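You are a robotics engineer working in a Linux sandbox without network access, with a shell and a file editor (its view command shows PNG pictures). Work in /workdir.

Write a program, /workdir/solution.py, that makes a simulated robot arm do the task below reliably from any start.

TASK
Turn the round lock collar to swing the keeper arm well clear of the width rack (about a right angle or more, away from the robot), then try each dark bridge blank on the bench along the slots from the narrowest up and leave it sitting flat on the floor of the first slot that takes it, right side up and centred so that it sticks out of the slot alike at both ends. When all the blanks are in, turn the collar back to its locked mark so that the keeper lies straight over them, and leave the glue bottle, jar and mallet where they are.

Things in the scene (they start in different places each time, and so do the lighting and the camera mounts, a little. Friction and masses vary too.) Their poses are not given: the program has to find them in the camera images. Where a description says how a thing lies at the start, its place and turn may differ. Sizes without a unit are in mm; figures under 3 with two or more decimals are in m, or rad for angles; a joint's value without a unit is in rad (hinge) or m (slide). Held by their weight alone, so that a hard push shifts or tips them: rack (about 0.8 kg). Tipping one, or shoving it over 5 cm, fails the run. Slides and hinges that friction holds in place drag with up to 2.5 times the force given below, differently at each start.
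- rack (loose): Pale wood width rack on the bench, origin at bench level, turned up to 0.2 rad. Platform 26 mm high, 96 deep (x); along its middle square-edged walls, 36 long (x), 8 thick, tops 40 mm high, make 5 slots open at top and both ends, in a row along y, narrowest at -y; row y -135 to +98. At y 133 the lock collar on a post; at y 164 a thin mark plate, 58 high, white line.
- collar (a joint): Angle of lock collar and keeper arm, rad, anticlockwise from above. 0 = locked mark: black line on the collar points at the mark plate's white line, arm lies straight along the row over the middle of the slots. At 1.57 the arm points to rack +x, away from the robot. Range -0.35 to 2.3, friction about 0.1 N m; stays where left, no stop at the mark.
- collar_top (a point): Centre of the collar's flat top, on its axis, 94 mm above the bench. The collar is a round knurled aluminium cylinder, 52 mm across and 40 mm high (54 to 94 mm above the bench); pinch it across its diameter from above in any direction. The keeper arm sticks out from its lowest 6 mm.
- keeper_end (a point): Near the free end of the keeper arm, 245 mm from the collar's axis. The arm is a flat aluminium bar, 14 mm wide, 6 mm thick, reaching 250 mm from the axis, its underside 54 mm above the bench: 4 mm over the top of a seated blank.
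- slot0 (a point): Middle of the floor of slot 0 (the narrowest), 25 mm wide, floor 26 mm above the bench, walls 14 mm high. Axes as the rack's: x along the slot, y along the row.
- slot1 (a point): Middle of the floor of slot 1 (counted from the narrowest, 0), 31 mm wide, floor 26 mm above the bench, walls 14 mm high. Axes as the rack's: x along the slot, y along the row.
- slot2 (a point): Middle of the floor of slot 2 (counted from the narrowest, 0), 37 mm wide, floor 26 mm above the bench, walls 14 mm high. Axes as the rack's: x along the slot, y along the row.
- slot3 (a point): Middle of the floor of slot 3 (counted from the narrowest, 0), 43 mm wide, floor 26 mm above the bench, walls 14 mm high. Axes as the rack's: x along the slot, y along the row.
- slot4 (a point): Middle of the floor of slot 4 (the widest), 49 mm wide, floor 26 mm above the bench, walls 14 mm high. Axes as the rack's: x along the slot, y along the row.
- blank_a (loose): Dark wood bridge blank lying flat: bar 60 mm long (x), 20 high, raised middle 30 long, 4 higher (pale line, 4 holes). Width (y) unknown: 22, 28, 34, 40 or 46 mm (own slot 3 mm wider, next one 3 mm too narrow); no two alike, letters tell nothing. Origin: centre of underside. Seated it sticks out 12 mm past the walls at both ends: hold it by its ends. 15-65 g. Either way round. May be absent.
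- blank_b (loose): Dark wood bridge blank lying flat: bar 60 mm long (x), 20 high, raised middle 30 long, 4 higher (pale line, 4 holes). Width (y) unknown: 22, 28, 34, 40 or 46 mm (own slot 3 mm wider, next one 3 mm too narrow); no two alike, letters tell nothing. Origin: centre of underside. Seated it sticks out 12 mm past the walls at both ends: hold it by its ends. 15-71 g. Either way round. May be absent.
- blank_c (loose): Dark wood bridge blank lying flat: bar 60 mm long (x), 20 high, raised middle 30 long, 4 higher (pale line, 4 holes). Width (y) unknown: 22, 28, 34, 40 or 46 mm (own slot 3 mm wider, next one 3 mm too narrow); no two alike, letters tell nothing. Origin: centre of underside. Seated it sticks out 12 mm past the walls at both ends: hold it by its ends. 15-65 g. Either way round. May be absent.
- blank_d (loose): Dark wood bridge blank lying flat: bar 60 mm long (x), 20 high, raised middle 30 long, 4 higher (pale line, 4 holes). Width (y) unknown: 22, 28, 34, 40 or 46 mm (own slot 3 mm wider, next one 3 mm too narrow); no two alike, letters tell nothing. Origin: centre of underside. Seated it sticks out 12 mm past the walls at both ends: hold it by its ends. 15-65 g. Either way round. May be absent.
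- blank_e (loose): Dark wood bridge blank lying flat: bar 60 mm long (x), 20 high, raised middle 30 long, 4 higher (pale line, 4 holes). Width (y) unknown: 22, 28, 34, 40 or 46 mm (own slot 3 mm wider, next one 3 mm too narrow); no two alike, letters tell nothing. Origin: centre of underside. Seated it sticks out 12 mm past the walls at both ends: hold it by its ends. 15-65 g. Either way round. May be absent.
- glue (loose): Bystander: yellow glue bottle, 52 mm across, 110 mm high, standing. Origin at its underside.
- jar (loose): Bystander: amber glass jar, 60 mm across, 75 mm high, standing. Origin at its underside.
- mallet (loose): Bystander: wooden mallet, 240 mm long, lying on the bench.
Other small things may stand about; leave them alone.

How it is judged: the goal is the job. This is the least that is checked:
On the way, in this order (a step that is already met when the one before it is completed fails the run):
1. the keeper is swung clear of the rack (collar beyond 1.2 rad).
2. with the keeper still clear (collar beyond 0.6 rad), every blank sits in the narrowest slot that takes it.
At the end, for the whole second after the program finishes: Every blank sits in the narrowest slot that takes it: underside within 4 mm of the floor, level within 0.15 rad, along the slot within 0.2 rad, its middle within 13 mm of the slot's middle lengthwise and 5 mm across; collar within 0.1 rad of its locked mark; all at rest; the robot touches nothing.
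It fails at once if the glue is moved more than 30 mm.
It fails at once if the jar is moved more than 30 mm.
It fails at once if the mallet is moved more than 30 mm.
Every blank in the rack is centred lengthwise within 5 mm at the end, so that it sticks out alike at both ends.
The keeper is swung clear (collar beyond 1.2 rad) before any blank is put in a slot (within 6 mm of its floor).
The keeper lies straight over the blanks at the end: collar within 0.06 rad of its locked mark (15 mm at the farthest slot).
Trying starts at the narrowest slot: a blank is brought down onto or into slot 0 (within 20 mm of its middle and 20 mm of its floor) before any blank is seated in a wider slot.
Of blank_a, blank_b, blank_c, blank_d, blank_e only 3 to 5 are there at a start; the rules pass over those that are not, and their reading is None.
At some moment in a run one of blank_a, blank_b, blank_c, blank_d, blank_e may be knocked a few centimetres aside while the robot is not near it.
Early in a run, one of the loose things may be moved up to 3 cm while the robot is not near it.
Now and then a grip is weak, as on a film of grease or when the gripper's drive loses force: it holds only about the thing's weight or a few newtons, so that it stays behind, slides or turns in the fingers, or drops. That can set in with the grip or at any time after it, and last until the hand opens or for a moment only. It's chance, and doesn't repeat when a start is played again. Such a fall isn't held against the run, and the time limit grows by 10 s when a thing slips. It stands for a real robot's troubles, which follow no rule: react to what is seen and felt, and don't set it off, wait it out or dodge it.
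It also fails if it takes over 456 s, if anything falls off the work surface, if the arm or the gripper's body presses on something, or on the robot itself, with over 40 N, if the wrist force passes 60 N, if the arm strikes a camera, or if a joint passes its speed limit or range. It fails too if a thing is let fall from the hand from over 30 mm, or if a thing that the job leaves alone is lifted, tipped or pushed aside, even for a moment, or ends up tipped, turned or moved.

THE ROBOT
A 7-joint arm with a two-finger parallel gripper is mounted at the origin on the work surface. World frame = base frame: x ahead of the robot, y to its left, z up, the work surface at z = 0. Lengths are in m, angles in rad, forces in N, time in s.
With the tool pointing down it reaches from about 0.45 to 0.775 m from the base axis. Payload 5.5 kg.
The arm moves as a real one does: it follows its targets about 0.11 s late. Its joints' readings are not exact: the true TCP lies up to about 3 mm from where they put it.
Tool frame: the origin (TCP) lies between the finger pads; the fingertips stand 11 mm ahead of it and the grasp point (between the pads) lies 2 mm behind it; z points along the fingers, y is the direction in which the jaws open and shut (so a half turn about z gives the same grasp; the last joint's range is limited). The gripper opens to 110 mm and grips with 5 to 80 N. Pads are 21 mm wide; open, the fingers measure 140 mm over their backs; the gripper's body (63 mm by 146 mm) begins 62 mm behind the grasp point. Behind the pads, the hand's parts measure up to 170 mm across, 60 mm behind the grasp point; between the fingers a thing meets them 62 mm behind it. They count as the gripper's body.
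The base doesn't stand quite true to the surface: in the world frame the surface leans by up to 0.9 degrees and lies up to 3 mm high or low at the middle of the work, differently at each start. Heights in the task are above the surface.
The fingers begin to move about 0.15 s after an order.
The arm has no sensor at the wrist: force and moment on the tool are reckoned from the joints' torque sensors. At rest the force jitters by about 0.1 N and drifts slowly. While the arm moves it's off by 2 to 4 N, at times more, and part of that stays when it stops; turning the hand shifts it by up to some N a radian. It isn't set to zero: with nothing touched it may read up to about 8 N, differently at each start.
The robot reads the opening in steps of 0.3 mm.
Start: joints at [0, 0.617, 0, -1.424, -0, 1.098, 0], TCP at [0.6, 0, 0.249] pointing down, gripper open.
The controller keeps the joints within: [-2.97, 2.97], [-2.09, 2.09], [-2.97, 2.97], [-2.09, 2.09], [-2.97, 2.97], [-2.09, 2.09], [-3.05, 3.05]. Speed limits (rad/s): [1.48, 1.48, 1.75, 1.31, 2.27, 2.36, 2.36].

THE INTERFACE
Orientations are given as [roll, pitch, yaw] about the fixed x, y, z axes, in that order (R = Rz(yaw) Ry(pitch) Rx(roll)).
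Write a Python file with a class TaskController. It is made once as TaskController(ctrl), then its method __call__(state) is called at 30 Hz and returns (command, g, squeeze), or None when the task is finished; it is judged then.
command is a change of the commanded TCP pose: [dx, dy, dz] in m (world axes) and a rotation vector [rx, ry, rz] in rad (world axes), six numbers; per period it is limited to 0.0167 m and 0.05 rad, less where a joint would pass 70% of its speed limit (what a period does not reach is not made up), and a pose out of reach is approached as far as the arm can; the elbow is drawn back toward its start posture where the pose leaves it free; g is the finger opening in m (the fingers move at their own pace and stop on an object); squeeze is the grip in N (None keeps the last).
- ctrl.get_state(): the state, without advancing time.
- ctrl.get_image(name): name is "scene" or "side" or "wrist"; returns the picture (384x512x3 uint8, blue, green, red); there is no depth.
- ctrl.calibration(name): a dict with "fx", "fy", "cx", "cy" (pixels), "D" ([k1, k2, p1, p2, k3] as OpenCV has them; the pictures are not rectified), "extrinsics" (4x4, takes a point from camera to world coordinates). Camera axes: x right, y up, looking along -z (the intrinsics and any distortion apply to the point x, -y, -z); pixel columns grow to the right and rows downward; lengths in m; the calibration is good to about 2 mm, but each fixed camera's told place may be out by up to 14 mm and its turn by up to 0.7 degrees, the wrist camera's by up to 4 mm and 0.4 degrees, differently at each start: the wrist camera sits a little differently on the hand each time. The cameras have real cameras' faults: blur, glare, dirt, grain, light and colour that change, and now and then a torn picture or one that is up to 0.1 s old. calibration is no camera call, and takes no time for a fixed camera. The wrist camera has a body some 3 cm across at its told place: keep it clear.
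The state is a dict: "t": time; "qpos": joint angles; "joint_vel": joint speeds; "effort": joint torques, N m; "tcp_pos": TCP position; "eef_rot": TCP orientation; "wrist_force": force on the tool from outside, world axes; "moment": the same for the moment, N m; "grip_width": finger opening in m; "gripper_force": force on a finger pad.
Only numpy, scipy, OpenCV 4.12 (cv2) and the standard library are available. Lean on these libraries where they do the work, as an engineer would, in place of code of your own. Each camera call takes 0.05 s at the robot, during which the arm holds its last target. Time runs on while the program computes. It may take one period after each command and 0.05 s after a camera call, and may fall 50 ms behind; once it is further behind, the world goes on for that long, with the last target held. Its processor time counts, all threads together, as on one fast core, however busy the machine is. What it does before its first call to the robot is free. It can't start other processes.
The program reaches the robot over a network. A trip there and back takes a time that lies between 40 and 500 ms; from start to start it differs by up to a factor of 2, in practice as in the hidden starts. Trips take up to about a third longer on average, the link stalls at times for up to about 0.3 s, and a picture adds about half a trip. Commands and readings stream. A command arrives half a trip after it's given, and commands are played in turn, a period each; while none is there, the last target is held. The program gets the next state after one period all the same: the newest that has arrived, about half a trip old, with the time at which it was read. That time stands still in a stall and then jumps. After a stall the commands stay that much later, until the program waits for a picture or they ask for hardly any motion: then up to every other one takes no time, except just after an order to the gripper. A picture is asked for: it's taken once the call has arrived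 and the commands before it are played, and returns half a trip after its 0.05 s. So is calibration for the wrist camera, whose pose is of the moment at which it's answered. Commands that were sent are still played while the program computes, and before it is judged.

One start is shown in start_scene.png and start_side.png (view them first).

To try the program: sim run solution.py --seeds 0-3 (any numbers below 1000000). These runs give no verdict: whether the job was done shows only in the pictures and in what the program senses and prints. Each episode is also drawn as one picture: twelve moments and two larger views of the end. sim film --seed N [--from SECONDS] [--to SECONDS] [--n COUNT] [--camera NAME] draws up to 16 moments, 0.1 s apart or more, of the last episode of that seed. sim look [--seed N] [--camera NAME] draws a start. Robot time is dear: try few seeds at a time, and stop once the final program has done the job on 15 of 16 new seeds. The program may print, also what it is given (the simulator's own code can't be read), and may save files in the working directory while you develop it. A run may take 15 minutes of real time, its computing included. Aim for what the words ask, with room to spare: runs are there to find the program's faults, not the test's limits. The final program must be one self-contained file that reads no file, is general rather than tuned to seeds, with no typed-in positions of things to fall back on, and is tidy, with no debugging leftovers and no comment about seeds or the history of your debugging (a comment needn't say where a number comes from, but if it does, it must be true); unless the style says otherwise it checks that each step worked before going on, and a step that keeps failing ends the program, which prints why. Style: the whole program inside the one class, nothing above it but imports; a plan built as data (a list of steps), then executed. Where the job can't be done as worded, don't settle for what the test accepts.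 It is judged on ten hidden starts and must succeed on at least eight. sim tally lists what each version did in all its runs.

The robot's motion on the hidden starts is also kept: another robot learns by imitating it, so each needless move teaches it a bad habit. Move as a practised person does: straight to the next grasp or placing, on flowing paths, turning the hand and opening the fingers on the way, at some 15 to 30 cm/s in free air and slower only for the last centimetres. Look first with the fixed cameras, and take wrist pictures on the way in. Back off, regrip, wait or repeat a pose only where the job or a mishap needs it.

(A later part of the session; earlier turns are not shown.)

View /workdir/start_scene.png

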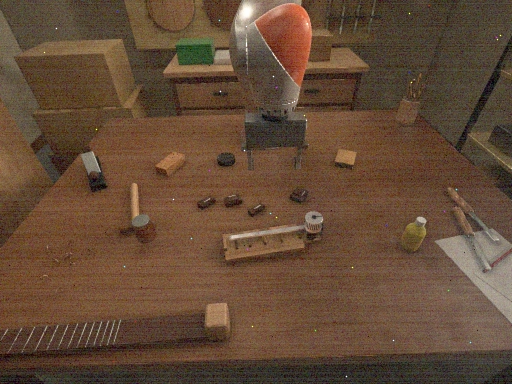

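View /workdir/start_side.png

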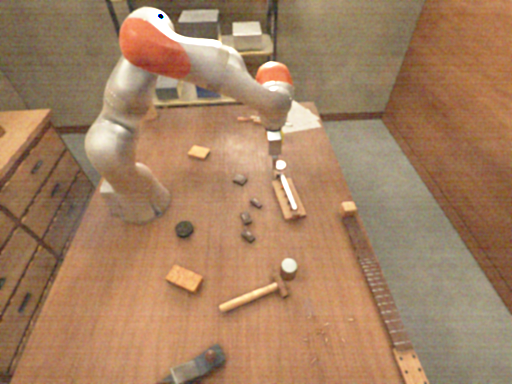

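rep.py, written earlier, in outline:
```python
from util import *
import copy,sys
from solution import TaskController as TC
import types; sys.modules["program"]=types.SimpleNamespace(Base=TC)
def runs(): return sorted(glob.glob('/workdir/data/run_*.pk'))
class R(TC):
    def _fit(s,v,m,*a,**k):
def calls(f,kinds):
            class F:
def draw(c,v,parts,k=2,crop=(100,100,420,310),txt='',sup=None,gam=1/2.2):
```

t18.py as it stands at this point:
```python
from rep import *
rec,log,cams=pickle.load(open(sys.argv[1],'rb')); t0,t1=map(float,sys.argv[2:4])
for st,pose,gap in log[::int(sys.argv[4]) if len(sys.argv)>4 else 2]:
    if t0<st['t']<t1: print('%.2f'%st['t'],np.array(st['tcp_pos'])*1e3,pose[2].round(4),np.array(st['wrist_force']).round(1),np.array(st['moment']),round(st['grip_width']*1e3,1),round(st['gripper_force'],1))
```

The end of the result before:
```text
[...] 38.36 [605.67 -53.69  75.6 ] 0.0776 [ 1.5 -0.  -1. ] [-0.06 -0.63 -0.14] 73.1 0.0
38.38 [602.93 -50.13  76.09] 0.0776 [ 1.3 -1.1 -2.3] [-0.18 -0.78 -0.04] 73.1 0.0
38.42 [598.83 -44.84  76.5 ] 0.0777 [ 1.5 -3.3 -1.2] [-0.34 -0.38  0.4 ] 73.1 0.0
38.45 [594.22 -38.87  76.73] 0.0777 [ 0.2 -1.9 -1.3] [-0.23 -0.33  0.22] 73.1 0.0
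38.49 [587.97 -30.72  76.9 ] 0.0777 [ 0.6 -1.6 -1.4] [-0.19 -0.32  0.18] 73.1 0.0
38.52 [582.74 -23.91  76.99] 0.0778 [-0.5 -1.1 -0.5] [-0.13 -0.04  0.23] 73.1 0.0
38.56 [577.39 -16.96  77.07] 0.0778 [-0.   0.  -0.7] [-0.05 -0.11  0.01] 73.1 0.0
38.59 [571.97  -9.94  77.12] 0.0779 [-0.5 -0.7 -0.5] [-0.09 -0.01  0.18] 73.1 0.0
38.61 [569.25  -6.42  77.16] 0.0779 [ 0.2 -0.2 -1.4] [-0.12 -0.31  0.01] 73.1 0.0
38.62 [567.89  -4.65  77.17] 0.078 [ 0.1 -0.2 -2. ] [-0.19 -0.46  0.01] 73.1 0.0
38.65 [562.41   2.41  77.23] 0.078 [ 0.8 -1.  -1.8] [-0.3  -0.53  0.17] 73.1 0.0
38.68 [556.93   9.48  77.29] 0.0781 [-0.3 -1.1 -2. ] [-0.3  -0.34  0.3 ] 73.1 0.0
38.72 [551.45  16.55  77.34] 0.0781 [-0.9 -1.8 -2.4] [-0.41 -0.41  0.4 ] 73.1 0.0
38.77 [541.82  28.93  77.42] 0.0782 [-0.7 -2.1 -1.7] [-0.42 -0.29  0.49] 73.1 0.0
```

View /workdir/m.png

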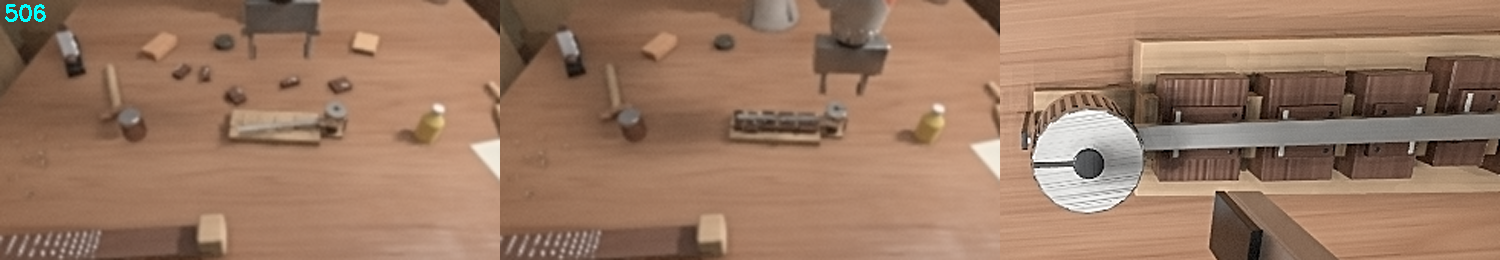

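```bash
cd /workdir && cat > t50.py <<'E'
from rep import *
f=sys.argv[1]; ims=[]; last=None
for c,v,what,a,t in calls(f,('rack','identify','keeper','slot')):
    if t==last or not c.seated: continue
    last=t
    rack=c._frame(*c.rack[:6])
    xs=np.arange(-.06,.06,.0005); ys=np.arange(-.15,.11,.0005)
    p=c._plan_view(v,.0503,xs,ys,rack)
    im=(np.clip(p,0,1)**(1/2.2)*255).astype(np.uint8).copy()
    if im.shape[0]<im.shape[1]: im=im.transpose(1,0,2).copy()
    for x in (-.015,.015): cv2.line(im,(int((x+.06)/.0005),0),(int((x+.06)/.0005),520),(0,255,0),1)
    cv2.putText(im,'%.1f'%t,(4,16),0,.55,(255,255,0),1); ims.append(im)
sheet(ims,7)
E
python3 t50.py data/run_1799226916.00.pk
```

View /workdir/m.png

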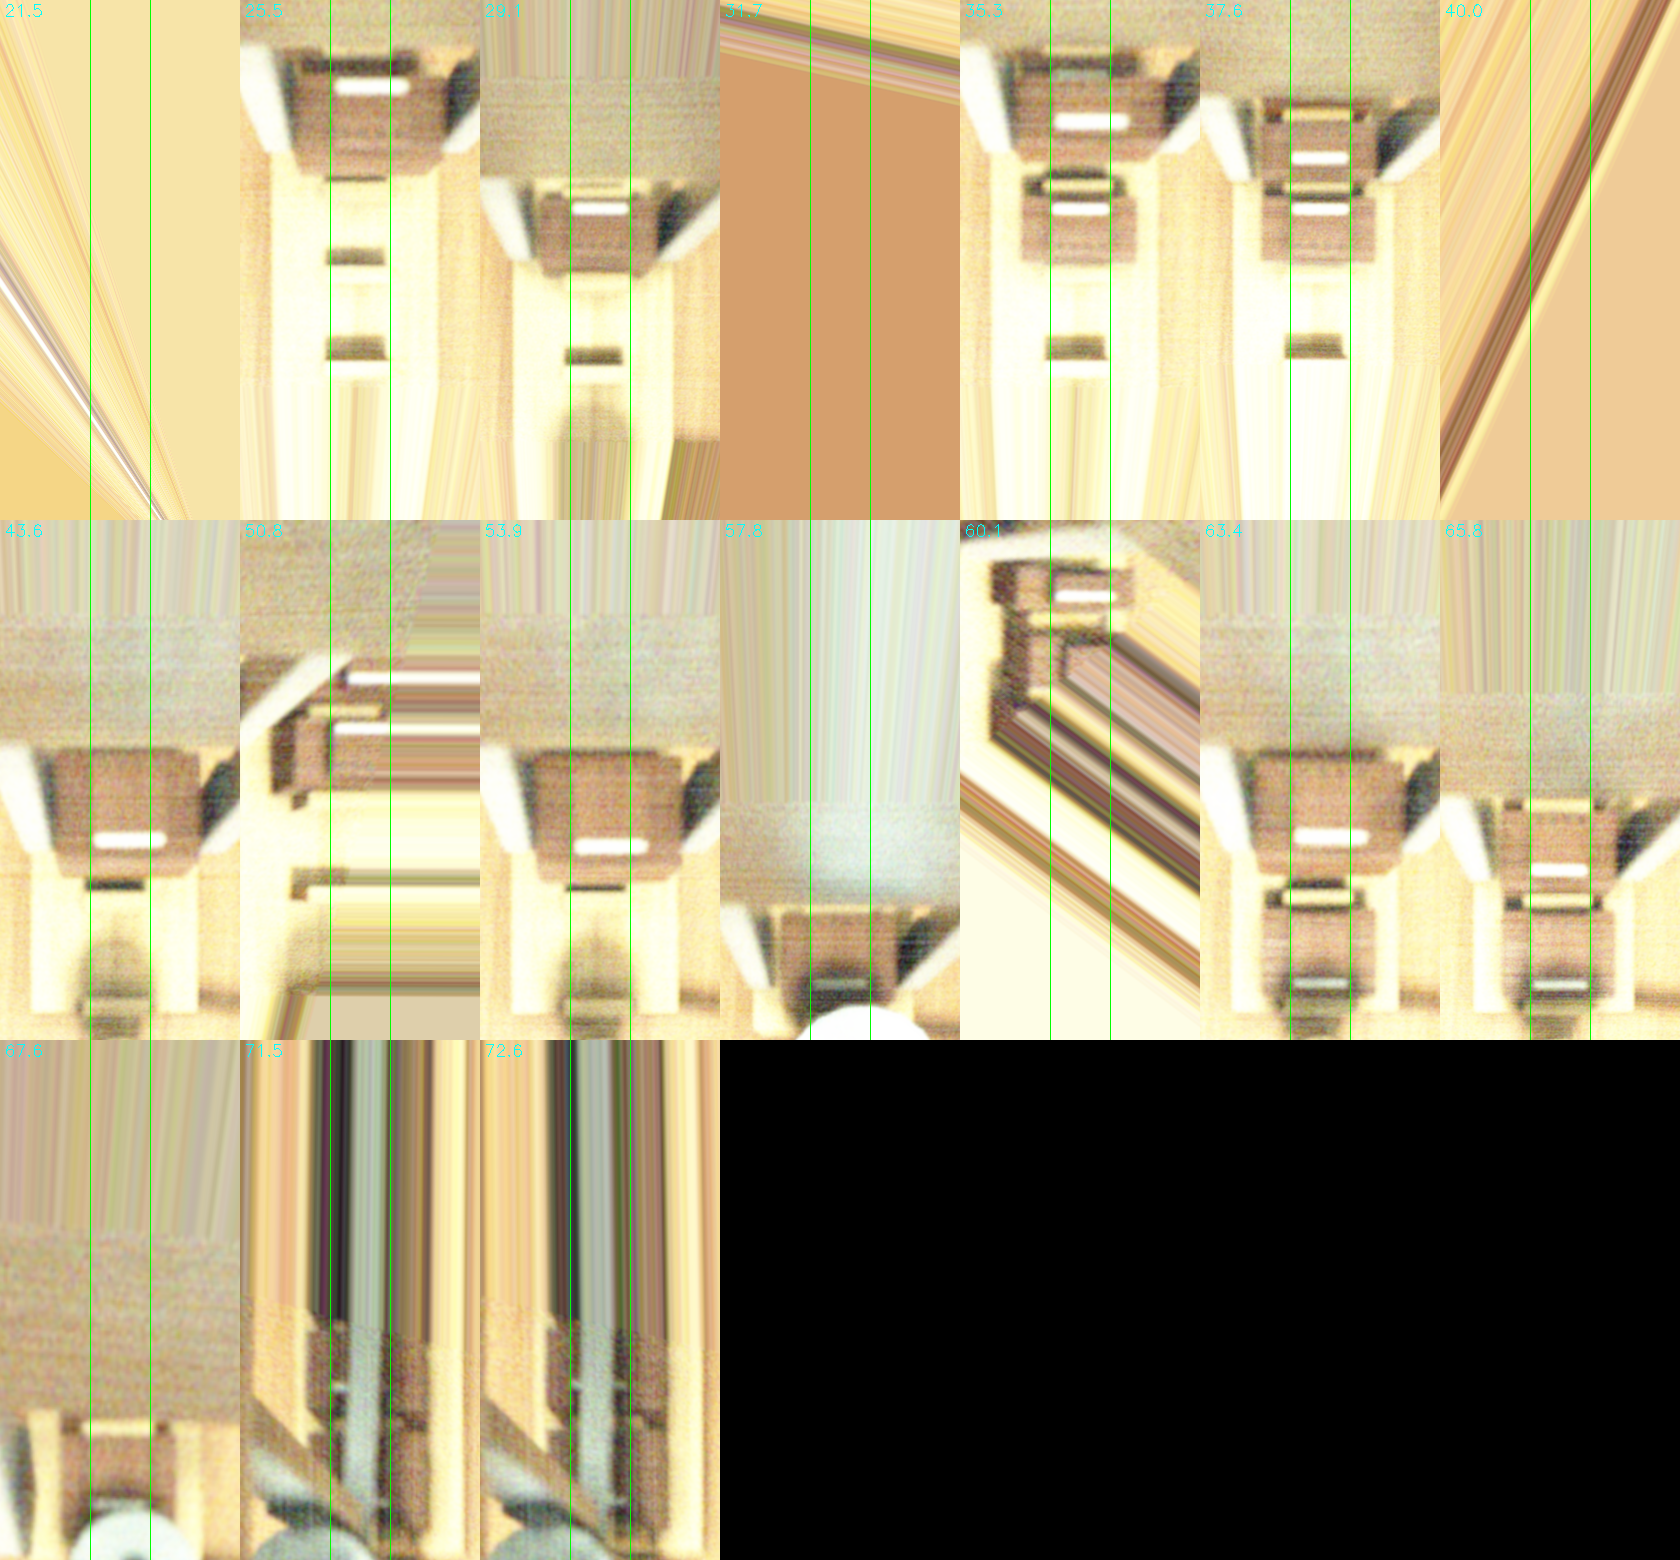

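```bash
cd /workdir && for t in 38.4 38.8 39.6 41 42.2 42.6 47.6 48.2; do sim film --seed 506 --from $t --to $t --n 1 --camera side; done >/dev/null;  python3 - <<E
import cv2,glob,os,numpy as np
fs=sorted(glob.glob('pics/part_*_506.png'),key=os.path.getmtime)[-8:]
a=[cv2.resize(cv2.imread(f)[190:270,285:355],None,fx=5,fy=5,interpolation=cv2.INTER_CUBIC) for f in fs]
cv2.imwrite('m.png',np.vstack([np.hstack(a[:4]),np.hstack(a[4:])]))
E
python3 t18.py data/run_1799226916.00.pk 46.8 49.6 2
```

View /workdir/m.png

```text
46.88 [622.01  23.49  51.47] 0.0475 [-0.8 -1.1  5.9] [-0.29  0.02  0.05] 60.0 14.0
46.93 [622.06  23.5   50.08] 0.0475 [-4.1  0.1 16.6] [-0.09  0.86 -0.08] 60.0 14.0
47.00 [622.13  23.48  48.83] 0.0475 [-3.5 -1.3 16.9] [-0.29  0.69  0.07] 60.0 14.0
47.09 [622.18  23.45  48.22] 0.0475 [-4.2 -1.3 18.3] [-0.28  0.86  0.07] 60.0 14.0
47.16 [622.19  23.44  48.12] 0.0488 [-4.5 -1.3 20.1] [-0.27  0.91  0.07] 60.0 14.0
47.20 [622.18  23.45  48.1 ] 0.0559 [-5.  -1.2 20.4] [-0.26  1.01  0.07] 60.0 14.0
47.27 [622.2   23.44  48.11] 0.067 [-4.9 -1.3 20.8] [-0.26  1.03  0.06] 60.0 14.0
47.27 [622.2   23.44  48.11] 0.075 [-4.9 -1.3 20.8] [-0.26  1.03  0.06] 60.0 14.0
47.38 [622.19  23.45  48.1 ] 0.0769 [-4.9 -1.2 20.7] [-0.27  1.04  0.07] 60.0 14.0
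47.49 [622.2   23.45  48.1 ] 0.0769 [-5.1 -1.3 20.5] [-0.26  1.03  0.07] 60.0 14.0
47.56 [622.19  23.45  48.1 ] 0.0769 [-5.1 -1.3 20.7] [-0.26  1.04  0.08] 60.0 14.0
47.61 [622.17  23.45  48.12] 0.0769 [-4.4 -1.3 18.7] [-0.26  0.93  0.07] 60.0 14.0
47.67 [622.08  23.38  48.73] 0.0769 [ 0.7 -2.1 -4. ] [-0.29 -0.32  0.18] 60.0 14.0
47.69 [621.98  23.39  49.27] 0.0769 [ 0.6 -1.3 -4.2] [-0.13 -0.33  0.22] 60.0 14.0
47.75 [621.65  23.46  53.54] 0.0769 [ 0.1 -0.8 -4.5] [-0.11 -0.34  0.19] 60.0 14.0
47.86 [619.32  23.49  67.44] 0.0769 [ 3.  -0.2 -0.8] [-0.06 -0.78  0.02] 60.0 14.0
47.92 [614.3   23.49  73.46] 0.0754 [ 4.1 -1.2 -1. ] [-0.18 -0.94  0.25] 60.0 14.0
47.98 [607.94  23.5   75.49] 0.0682 [ 3.6 -1.3 -1.4] [-0.15 -0.75  0.21] 60.0 14.0
48.04 [596.55  23.5   76.47] 0.0553 [ 2.8  0.  -1. ] [-0.01 -0.44 -0.03] 60.0 14.0
48.12 [579.7   23.51  76.78] 0.0409 [ 2.2 -1.8 -2.5] [-0.23 -0.67  0.37] 60.0 14.0
48.22 [560.1   23.51  76.86] 0.0301 [ 0.7 -1.7 -2.2] [-0.19 -0.46  0.34] 60.0 14.0
48.28 [545.67  23.52  76.88] 0.0254 [ 0.5 -1.4 -2.6] [-0.2  -0.55  0.32] 60.0 14.0
48.36 [529.74  23.51  76.88] 0.0231 [-0.2 -1.2 -2.5] [-0.18 -0.46  0.3 ] 60.0 14.0
48.42 [517.11  23.51  76.77] 0.0207 [-0.  -0.1  0.1] [-0.   -0.07 -0.02] 60.0 14.0
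48.47 [510.69  23.51  76.1 ] 0.0184 [-0.7  0.2  0.1] [-0.   -0.23 -0.07] 60.0 14.0
48.53 [503.43  23.5   72.17] 0.0164 [-0.2  0.6  0.1] [ 0.02 -0.55 -0.18] 60.0 14.0
48.61 [499.31  23.49  61.95] 0.0159 [-0.  -0.9 -1. ] [-0.12 -0.53  0.15] 60.0 14.0
48.67 [497.99  23.5   49.56] 0.0159 [ 0.2 -1.3 -2.8] [-0.17 -0.44  0.3 ] 60.0 14.0
48.73 [497.33  23.49  39.13] 0.0159 [ 1.1 -0.4 -4.9] [-0.09 -0.61  0.07] 60.0 14.0
48.80 [496.93  23.49  30.73] 0.0159 [ 0.7 -0.8 -5.4] [-0.14 -0.69  0.18] 60.0 14.0
48.88 [496.88  23.49  25.54] 0.0159 [ 0.2 -0.2 -3.5] [-0.07 -0.51  0.05] 60.0 14.0
48.94 [496.92  23.48  22.51] 0.0159 [ 0.7 -0.8 -2.4] [-0.1  -0.46  0.12] 60.0 14.0
49.02 [497.03  23.36  19.79] 0.0159 [-1.5 -6.2 10.3] [-1.04  0.11  0.17] 60.0 14.0
49.08 [497.06  23.16  17.8 ] 0.0159 [-1.7 -6.4 10.7] [-1.1   0.3   0.12] 60.0 14.0
49.09 [497.05  23.15  17.6 ] 0.0159 [-1.6 -6.6 10.2] [-1.04  0.22  0.14] 60.0 14.0
49.12 [497.05  23.12  16.99] 0.0159 [-1.4 -6.3 10.7] [-1.04  0.28  0.07] 60.0 14.0
49.19 [497.06  23.11  16.39] 0.0159 [-1.7 -6.2 11.2] [-1.01  0.34  0.11] 60.0 14.0
49.32 [497.1   23.16  16.12] 0.0159 [ 0.4 -0.5 -0.9] [-0.09 -0.15  0.18] 61.7 0.0
49.39 [497.02  23.46  15.96] 0.0159 [ 0.  -0.5 -0.6] [-0.07 -0.11  0.16] 75.3 0.0
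49.46 [497.    23.48  15.93] 0.0169 [ 0.2 -0.7 -0.9] [-0.07 -0.12  0.14] 79.0 0.0
49.53 [497.    23.47  15.93] 0.0227 [ 0.1 -0.5 -0.5] [-0.07 -0.13  0.14] 79.8 0.0
```

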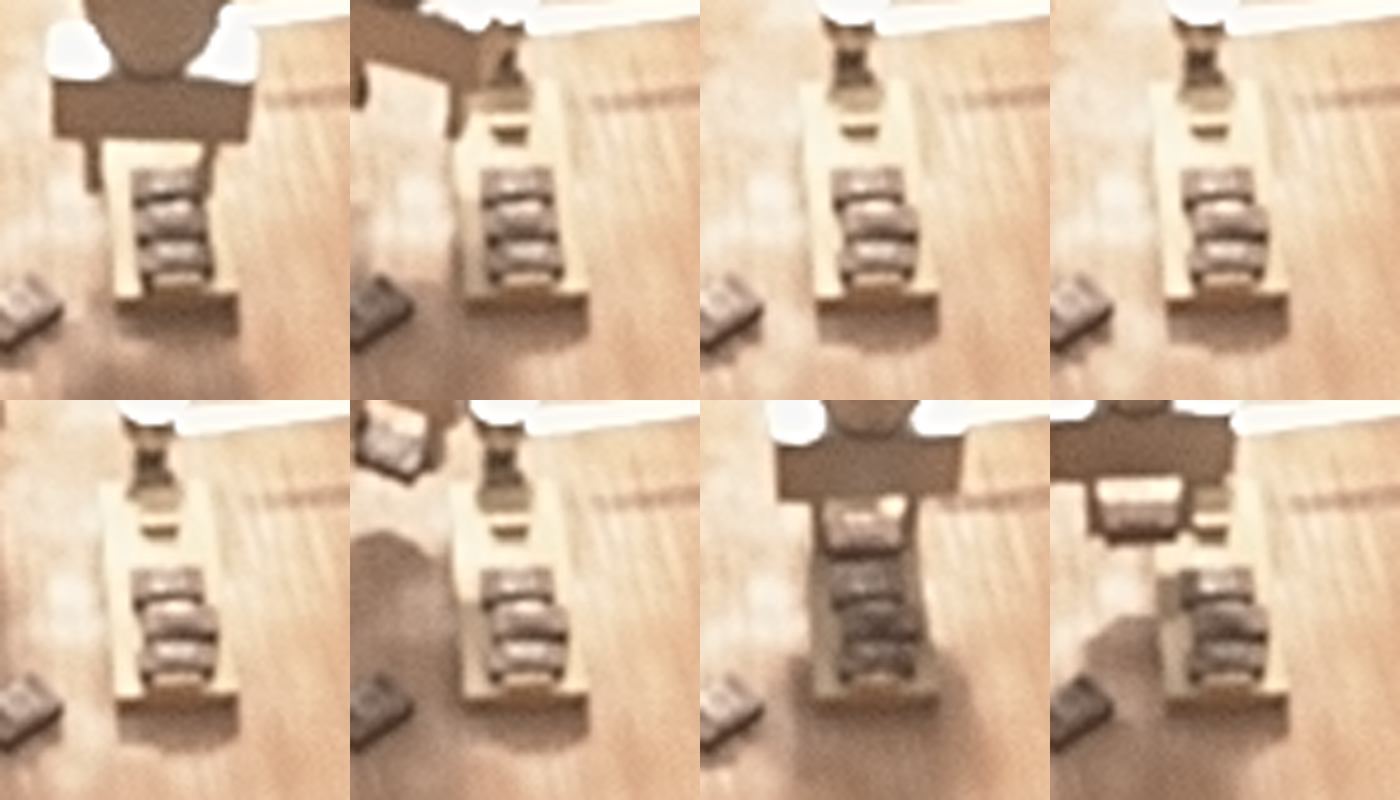

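```bash
cd /workdir && cat > t51.py <<'E'
import cv2,numpy as np,glob,os,sys
fs=sorted(glob.glob('pics/film_*.png'),key=os.path.getmtime)[-int(sys.argv[1]):]
ims=[]
for f in fs:
    im=cv2.imread(f)
    if im.shape[0]<1100: continue
    a=cv2.resize(im[835:965,860:990],None,fx=1.55,fy=1.55,interpolation=cv2.INTER_CUBIC); cv2.putText(a,f[10:-4],(2,14),0,.5,(255,0,0),1); ims.append(a)
n=9; ims+=[ims[0]*0]*(-len(ims)%n)
cv2.imwrite('m.png',np.vstack([np.hstack(ims[i:i+n]) for i in range(0,len(ims),n)]))
E
python3 t51.py 63; sed -n 737,860p solution.py; sed -n 1008,1070p solution.py; sed -n 1124,1174p solution.py; sed -n 1236,1302p solution.py
```

View /workdir/m.png

```text
    def _pixels(self, view, points, camera=None):
        camera = view.camera if camera is None else camera
        rays = (points - camera[:3, 3]) @ camera[:3, :3] @ view.matrix.T
        return rays[..., :2] / np.maximum(rays[..., 2:], 0.01)

    def _plan_view(self, view, height, xs, ys, frame=np.eye(4), image=None):
        """The picture resampled on a level grid in the frame; rows run along x."""
        grid = np.stack(np.broadcast_arrays(xs[:, None], ys, height), axis=-1)
        pixels = self._pixels(view, self._apply(frame, grid)).astype(np.float32)
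        if image is None:
            return cv2.remap(view.image, pixels, None, cv2.INTER_LINEAR, borderMode=cv2.BORDER_REPLICATE)
        return cv2.remap(image, pixels, None, cv2.INTER_LINEAR)

    # ------------------------------------------------------------------ outline models
    # A model is a list of convex parts, nearest first. A part is (its corners in pixels, the colour
    # change across its outline or None if that is not to be fitted, whether it hides later parts).

    def _hand_solids(self, gap):
        inner = gap * 500
        solids = [self._box((-23.1, 23.1), (-73, 73), (64.7, 105))]
        for side in (-1, 1):
            solids.append(self._box((-10.5, 10.5), (side * inner, side * (inner + 2.7)), (-11, 16)))
            solids.append(self._box((-11, 11), (side * (inner + 2.7), side * (inner + 15)), (-11, 62)))
        return solids

    def _hand_parts(self, view):
        solids = self._hand_solids(view.gap)
        if not view.on_wrist:
            solids.append(self._box((-70, 90), (-75, 75), (62, 330)))
        return [(self._pixels(view, self._apply(view.hand, solid)), None, True) for solid in solids]

    def _keeper_parts(self, view, rack, swell=(0, 0, 0), rim=True):
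        """The collar's dark hub, its black line and its rim, then the arm."""
        frame = self._frame(*rack[:6]) @ self._frame(y=self.COLLAR_Y, yaw=rack[6])
        mark, half = 1.9 + swell[2], 7.2 + swell[1]
        parts = [(self._disc(5 + mark, [94.3]), self.BLACK, False),
                 (self._box((-mark, mark), (9, 23), [94.3]), self.BLACK, False),
                 (self._disc(26 + swell[0], [93.5]), self.ANY if rim else None, False),
                 (self._disc(26, [54, 94]), None, True),
                 (self._box((-half, half), (-243 - half, 0), [60]), self.ANY, False),
                 (self._box((-7, 7), (-250, 0), (54, 60)), None, True)]
        return [(self._pixels(view, self._apply(frame, points)), *rest) for points, *rest in parts]

    def _rack_parts(self, view, rack, swell=(0, 0, 0, 0)):
        """swell: mm by which collar, arm, black marks and wood look larger, through glare and blur."""
        grow = np.array([-swell[3], swell[3]])
        parts = []
        for slot, frame in self.seated.items():
            half = self.WIDTHS[slot] * 500
            parts += [(self._apply(frame, self._line_outline(self.WIDTHS[slot], swell[3])), self.WHITE, True),
                      (self._apply(frame, self._box((-31, 31), (-half, half), (0, 23))), None, True)]
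        for y in self.WALL_Y_MM:
            parts += [(self._box(grow + (-18, 18), grow + (y, y + 8), [40]), self.PALE, False),
                      (self._box((-18, 18), (y, y + 8), (26, 40)), self.ANY, True)]
        parts += [(self._box(grow + (-48, 48), grow + (-135, 98), [26]), self.PALE, False),
                  (self._box((-48, 48), (-135, 98), (0, 26)), None, True),
                  (self._box((-30, 30), (98, 166), (0, 56)), None, True)]
        frame = self._frame(*rack[:6])
        parts = [(self._pixels(view, self._apply(frame, points)), *rest) for points, *rest in parts]
        return self._keeper_parts(view, rack, swell) + parts

    def _line_outline(self, width, swell):
        sides, middle = np.array([-1, 1]), (width / 2 - self.LINE_INSET) * 1000
        return self._box(sides * (13.8 + swell), middle + sides * (2.2 + swell), [self.LINE_HEIGHT * 1000])

    def _blank_parts(self, view, frame, width, swell=0.0):
        """The pale line, swollen by glare (mm), and the bar."""
        bar = self._box((-30, 30), (-width * 500, width * 500), (0, 20))
        parts = [(self._line_outline(width, swell), self.WHITE, True), (bar, None, True)]
        return [(self._pixels(view, self._apply(frame, points)), *rest) for points, *rest in parts]

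    @staticmethod
    def _visible(view, parts):
        """1 where the picture is not covered by the parts."""
        mask = np.ones(view.image.shape[:2], np.float32)
        for corners, _, hides in parts:
            if hides:
                cv2.fillConvexPoly(mask, cv2.convexHull(np.rint(corners).astype(np.int32)), 0)
        return cv2.erode(mask, np.ones((3, 3)))

    @staticmethod
    def _outline_samples(parts, shape):
        """Rows of (corner, next corner, share of the way, outward normal, colour, part number)."""
        hidden = np.zeros(shape, np.uint8)
        rows, first = [np.zeros((0, 9))], 0
        for number, (corners, colour, hides) in enumerate(parts):
            hull = cv2.convexHull(corners.astype(np.float32), returnPoints=False).ravel()
            for a, b in zip(hull, np.roll(hull, -1)) if colour is not None else ():
                edge = corners[b] - corners[a]
                length = max(np.hypot(*edge), 1e-6)
                count = int(min(length / 4 + 0.6, 400))
                share = (np.arange(count) + 0.5) / max(count, 1)
                spots = np.rint(corners[a] + share[:, None] * edge).astype(int)
                seen = ((spots > 8) & (spots < np.array(shape[::-1]) - 9)).all(axis=1)
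                seen[seen] = hidden[spots[seen, 1], spots[seen, 0]] == 0
                row = [first + a, first + b, 0, edge[1] / length, -edge[0] / length, *colour, number]
                rows.append(np.tile(row, (seen.sum(), 1)))
                rows[-1][:, 2] = share[seen]
            if hides:
                polygon = np.rint(corners[hull]).astype(np.int32)
                cv2.fillConvexPoly(hidden, polygon, 1)
                cv2.polylines(hidden, [polygon], True, 1, 7)
            first += len(corners)
        return np.vstack(rows)

    @staticmethod
    def _edges_along(image, spots, normals, colours, reach):
        """Offsets and strengths (0 to 1) of the picture's edges along each normal."""
        steps = np.arange(-int(2 * reach + 4), int(2 * reach + 4) + 1.0)
        grid = spots[:, None] + steps[:, None] * normals[:, None]
        tangents = normals[:, None, ::-1] * [1, -1]
        profile = np.mean([cv2.remap(image, (grid + k * tangents).astype(np.float32), None, cv2.INTER_LINEAR,
                                     borderMode=cv2.BORDER_REPLICATE) for k in (-1.3, 0, 1.3)], axis=0)
        slope = profile[:, :-2] - profile[:, 2:]
        size = np.linalg.norm(slope / (profile.mean(axis=1, keepdims=True) + 0.02), axis=2)
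        size[(slope * colours[:, None]).sum(axis=2) < 0] = 0
        before, peak, after = size[:, :-2], size[:, 1:-1], size[:, 2:]
        is_edge = (peak > before) & (peak >= after)
        bend = np.minimum(before - 2 * peak + after, -1e-6)
        offsets = steps[2:-2] + is_edge * 0.5 * (before - after) / bend
        contrast = np.linalg.norm(slope / (profile[:, 1:-1] + 0.02), axis=2)[:, 1:-1]
        return offsets, is_edge * contrast ** 2 / (contrast ** 2 + 0.18 ** 2)

    def _fit(self, view, model, prior, sigma, reaches=(4, 2, 1.5)):
            raise self.Setback("the rack is not clear in the picture")
        self.rack = fit.values

    def _track_keeper(self, view):
        """Updates the collar's angle, sweeping its whole range if the keeper is not as expected."""
        hand = self._hand_parts(view)

        def fit_at(angle):
            def model(values):
                rack = self.rack + [*values[:2], 0, 0, 0, 0, values[2]]
                return hand + self._keeper_parts(view, rack, (0, *values[3:]), rim=False)

            prior = [0, 0, angle - self.rack[6], 0, 0]
            fit = self._fit(view, model, prior, [0.002, 0.002, 0.05, 0.7, 0.4], (6, 3, 2))
            line, arm = [fit.support[fit.part == len(hand) + number] for number in (1, 4)]
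            return line.sum() / (len(line) + 2) + arm.sum() / (len(arm) + 15), fit.values[:3]

        score, values = fit_at(self.rack[6])
        if score < 0.8:
            best = max(map(fit_at, np.arange(-0.35, 2.3, 0.1)), key=lambda found: found[0])
            if best[0] > score + 0.1:
                score, values = best
        if score < 0.45:
            raise self.Setback("the keeper is not clear in the picture")
        self.rack[[0, 1, 6]] += values

    # ------------------------------------------------------------------ seeing the bench

    def _bench_grid(self):
        """The work area in 2 mm cells, with a border of 36 cells."""
        return np.arange(0.24, 0.85, 0.002), np.arange(-0.53, 0.53, 0.002)

    def _darkness(self, view, xs, ys):
        """How much darker than its surroundings each spot is, as a log ratio."""
        red = np.log(self._plan_view(view, 0.02, xs, ys)[..., 2] + 0.004) / 1.8
        red = cv2.morphologyEx(red, cv2.MORPH_OPEN, np.ones((3, 3)))
        red = np.clip(255 + 80 * red, 0, 255).astype(np.uint8)
        return (cv2.medianBlur(red, 61).astype(np.float32) - red) / 80

    def _find_bystanders(self, fixed):
        """Bottle by its yellow, jar by its grey lid, and low pale things such as the mallet."""
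        xs, ys = self._bench_grid()
        grid = np.stack(np.meshgrid(xs, ys, indexing="ij"), axis=-1)
        in_rack = (grid - self.rack[:2]) @ self._frame(yaw=self.rack[3])[:2, :2]
        away = (abs(in_rack[..., 0]) > 0.075) | (abs(in_rack[..., 1] - 0.015) > 0.18)

        def blob(view, height, weights, radius):
            shade = np.log(self._plan_view(view, height, xs, ys) + 0.02) @ np.float32(weights)
            seen = self._plan_view(view, height, xs, ys, image=self._visible(view, self._hand_parts(view)))
            inside, around = [cv2.GaussianBlur(shade, (0, 0), size) for size in (radius, 3 * radius)]
            return (inside - around) * seen

        open_bench = away & (grid[..., 0] > 0.34)
        yellow = blob(fixed[0], 0.045, (-1, 2, -1), 9) * open_bench
        lid = np.minimum(*[blob(view, 0.075, (1, 0, -1), 8) for view in fixed]) * open_bench
        self.bottle, self.jar = [grid[np.unravel_index(m.argmax(), m.shape)] for m in (yellow, lid)]
        pale = np.minimum(*[cv2.dilate(-self._darkness(view, xs, ys), np.ones((5, 5))) for view in fixed])
        low = grid[::3, ::3][((pale > 0.17) & away)[::3, ::3]]
        self.clutter = np.c_[low, np.full(len(low), 0.03)]
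        self.bystanders = np.vstack([self._disc(28, [110]) + [*self.bottle, 0],
                                     self._disc(31, [75]) + [*self.jar, 0], self.clutter])

    def _find_blanks(self, fixed, wrist=None):
    # ------------------------------------------------------------------ seeing blanks close up

    def _pale_lines(self, view, level, radius, covered):
        """Frames, at the level's height, under the pale lines near its origin, and their contrasts."""
        axis = np.arange(-radius - 0.03, radius + 0.03, 0.001)
        blue = np.log(self._plan_view(view, self.LINE_HEIGHT, axis, axis, level)[..., 0] + 0.01)
        disc = cv2.getStructuringElement(cv2.MORPH_ELLIPSE, (11, 11))
        ridge = cv2.morphologyEx(blue, cv2.MORPH_TOPHAT, disc)
        ridge *= self._plan_view(view, self.LINE_HEIGHT, axis, axis, level, self._visible(view, covered))
        smooth = cv2.GaussianBlur(ridge, (0, 0), 1)
        peaks = np.argwhere((smooth == ndimage.maximum_filter(smooth, 21)) & (smooth > 0.45))
        lines = []
        for i, j in sorted(peaks, key=lambda peak: -smooth[tuple(peak)])[:25]:
            labels, _ = ndimage.label(smooth > 0.4 * smooth[i, j])
            points = axis[np.argwhere(labels == labels[i, j])]
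            if len(points) < 30:
                continue
            spreads, directions = np.linalg.eigh(np.cov(points.T))
            breadth, length = np.sqrt(12 * spreads)
            middle = points.mean(axis=0)
            frame = level @ self._frame(*middle, 0, np.arctan2(*directions[::-1, 1]))
            if (0.018 < length < 0.038 and breadth < 0.01 and np.hypot(*middle) < radius + 0.015
                    and all(np.linalg.norm(frame[:3, 3] - other[:3, 3]) > 0.008 for other, _ in lines)
                    and self._on_dark_wood(view, frame)):
                lines.append((frame, smooth[i, j]))
        return lines

    def _on_dark_wood(self, view, line):
        """Whether dark wood lies beyond both ends of the line and beside it, unlike a glint or an edge."""
        xs, ys = 0.001 * np.arange(-26, 27), 0.001 * np.arange(-6, 7)
        green = self._plan_view(view, self.LINE_HEIGHT, xs, ys, line)[..., 1] + 0.01
        side = min(np.median(green[16:37, :2]), np.median(green[16:37, -2:]))
        around = [np.median(green[:8, 4:9]), np.median(green[-8:, 4:9]), side]
        bench = np.median(view.image[:260:4, ::4, 1]) + 0.01
        return np.median(green[16:37, 5:8]) > 1.4 * max(around) and np.median(around) < bench

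    def _line_of(self, frame, width):
        """The frame at a blank's underside that lies straight below its pale line."""
        return frame @ self._frame(y=width / 2 - self.LINE_INSET)

    def _fit_line(self, view, place, sigma, reaches):
        """Fits the pale line alone; place(parameters) gives its frame."""
        hand = self._hand_parts(view)

        def model(values):
            return hand + self._blank_parts(view, place(values[:-1]), 2 * self.LINE_INSET, values[-1])[:1]

        fit = self._fit(view, model, np.zeros(len(sigma) + 1), [*sigma, 0.7], reaches)
        return fit.values[:-1], fit.support.sum() / (len(fit.support) + 1)

    def _width_scores(self, view, line):
                   for other in self.blanks)

    def _identify(self, view, blank, radius):
        """Updates a blank from its pale line in a wrist picture. False if none is within the radius."""
        rack, eye = self._frame(*self.rack[:6]), view.camera[:3, 3]
        up = np.array([0, 0, self.LINE_HEIGHT])
        lookalikes = [self._apply(self._line_of(frame, self.WIDTHS[slot]), up)
                      for slot, frame in self.seated.items()]
        lookalikes += [(0, (y + 4) / 1000, self.WALL_TOP) for y in self.WALL_Y_MM]
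        lookalikes = self._pixels(view, self._apply(rack, np.array(lookalikes)))
        covered = (self._keeper_parts if blank.lost or blank.lift else self._rack_parts)(view, self.rack)
        spot = blank.frame[:2, 3]
        level = self._frame(*spot, self._bench_height(spot) + blank.lift)
        found = []
        for line, contrast in self._pale_lines(view, level, radius, self._hand_parts(view) + covered):
            point = self._apply(line, up)
            explained = np.hypot(*(lookalikes - self._pixels(view, point)).T).min() < 7
            if explained or self._is_another(point[:2], blank):
                continue
            lift = self._likely_lift(point[:2]) if blank.lost else blank.lift
            line[:3, 3] += (eye - point) * (lift - blank.lift) / (eye - point)[2]
            values, support = self._fit_line(view, lambda v: line @ self._frame(*v[:2], 0, v[2]),
                                             [0.002, 0.001, 0.03], (4, 2.5, 2))
            line = line @ self._frame(*values[:2], 0, values[2])
            scores = self._width_scores(view, line)
            if support > 0.4 and scores.max() > (0.6 if contrast > 0.6 and not lift else 1.1):
                merit = scores.max() + contrast - 10 * np.hypot(*(point[:2] - spot))
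                found.append((merit, line, scores, lift))
        if not found:
            return False
        _, line, scores, blank.lift = max(found, key=lambda one: one[0])
        blank.frame, blank.eye = self._settle_width(blank, line, scores), eye
        blank.upright, blank.doubtful, blank.misses = True, False, 0
        return True

    def _identify_toppled(self, view, blank, radius):
        """Looks for the blank as a bar that is darker than the bench and bluer than a shadow."""
        spot, cell = blank.frame[:2, 3], 0.002
        axis = cell * np.arange(-int(radius / cell) - 36, int(radius / cell) + 37)
        xs, ys = spot[0] + axis, spot[1] + axis
        rack = self._frame(*self.rack[:6])
        covered = self._hand_parts(view) + self._keeper_parts(view, self.rack)
        for slot, frame in self.seated.items():
            covered += self._blank_parts(view, rack @ frame, self.WIDTHS[slot] + 0.004)
        seen = self._plan_view(view, 0.02, xs, ys, image=self._visible(view, covered))
        bench = np.median(view.image[:260:4, ::4], axis=(0, 1))
        blue, green, red = cv2.split(np.log((self._plan_view(view, 0.02, xs, ys) + 0.004) / (bench + 0.004)))
        layer = np.clip(np.minimum(-red / 0.6, (blue - green) / 0.15), 0, 1)
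        layer = cv2.morphologyEx(layer, cv2.MORPH_OPEN, np.ones((3, 3))) * seen
        layer = cv2.morphologyEx(layer, cv2.MORPH_CLOSE, np.ones((5, 5)))
        dark = cv2.GaussianBlur(layer, (0, 0), 5)[36:-36, 36:-36]
        found = []
        for i, j in np.argwhere((dark == ndimage.maximum_filter(dark, 25)) & (dark > 0.3)):
            here = np.array([xs[i + 36], ys[j + 36]])
            if self._is_another(here, blank) or np.hypot(*(self.bystanders[:, :2] - here).T).min() < 0.025:
                continue
            likeness, yaw, _, offset = self._match_silhouette([view], [layer[i:i + 73, j:j + 73]], here)
            if likeness > 0.6:
                merit = likeness + 0.5 * dark[i, j] - 2 * np.hypot(*(here - spot))
                found.append((merit, yaw, *here + offset))
        if not found:
            return False
        _, yaw, *spot = max(found)
        blank.lift, blank.upright, blank.eye = self._likely_lift(np.array(spot)), False, view.camera[:3, 3]
        spot += (blank.eye[:2] - spot) * blank.lift / (blank.eye[2] - 0.02)
        blank.frame = self._frame(*spot, self._bench_height(spot) + blank.lift, yaw)
        return True
```

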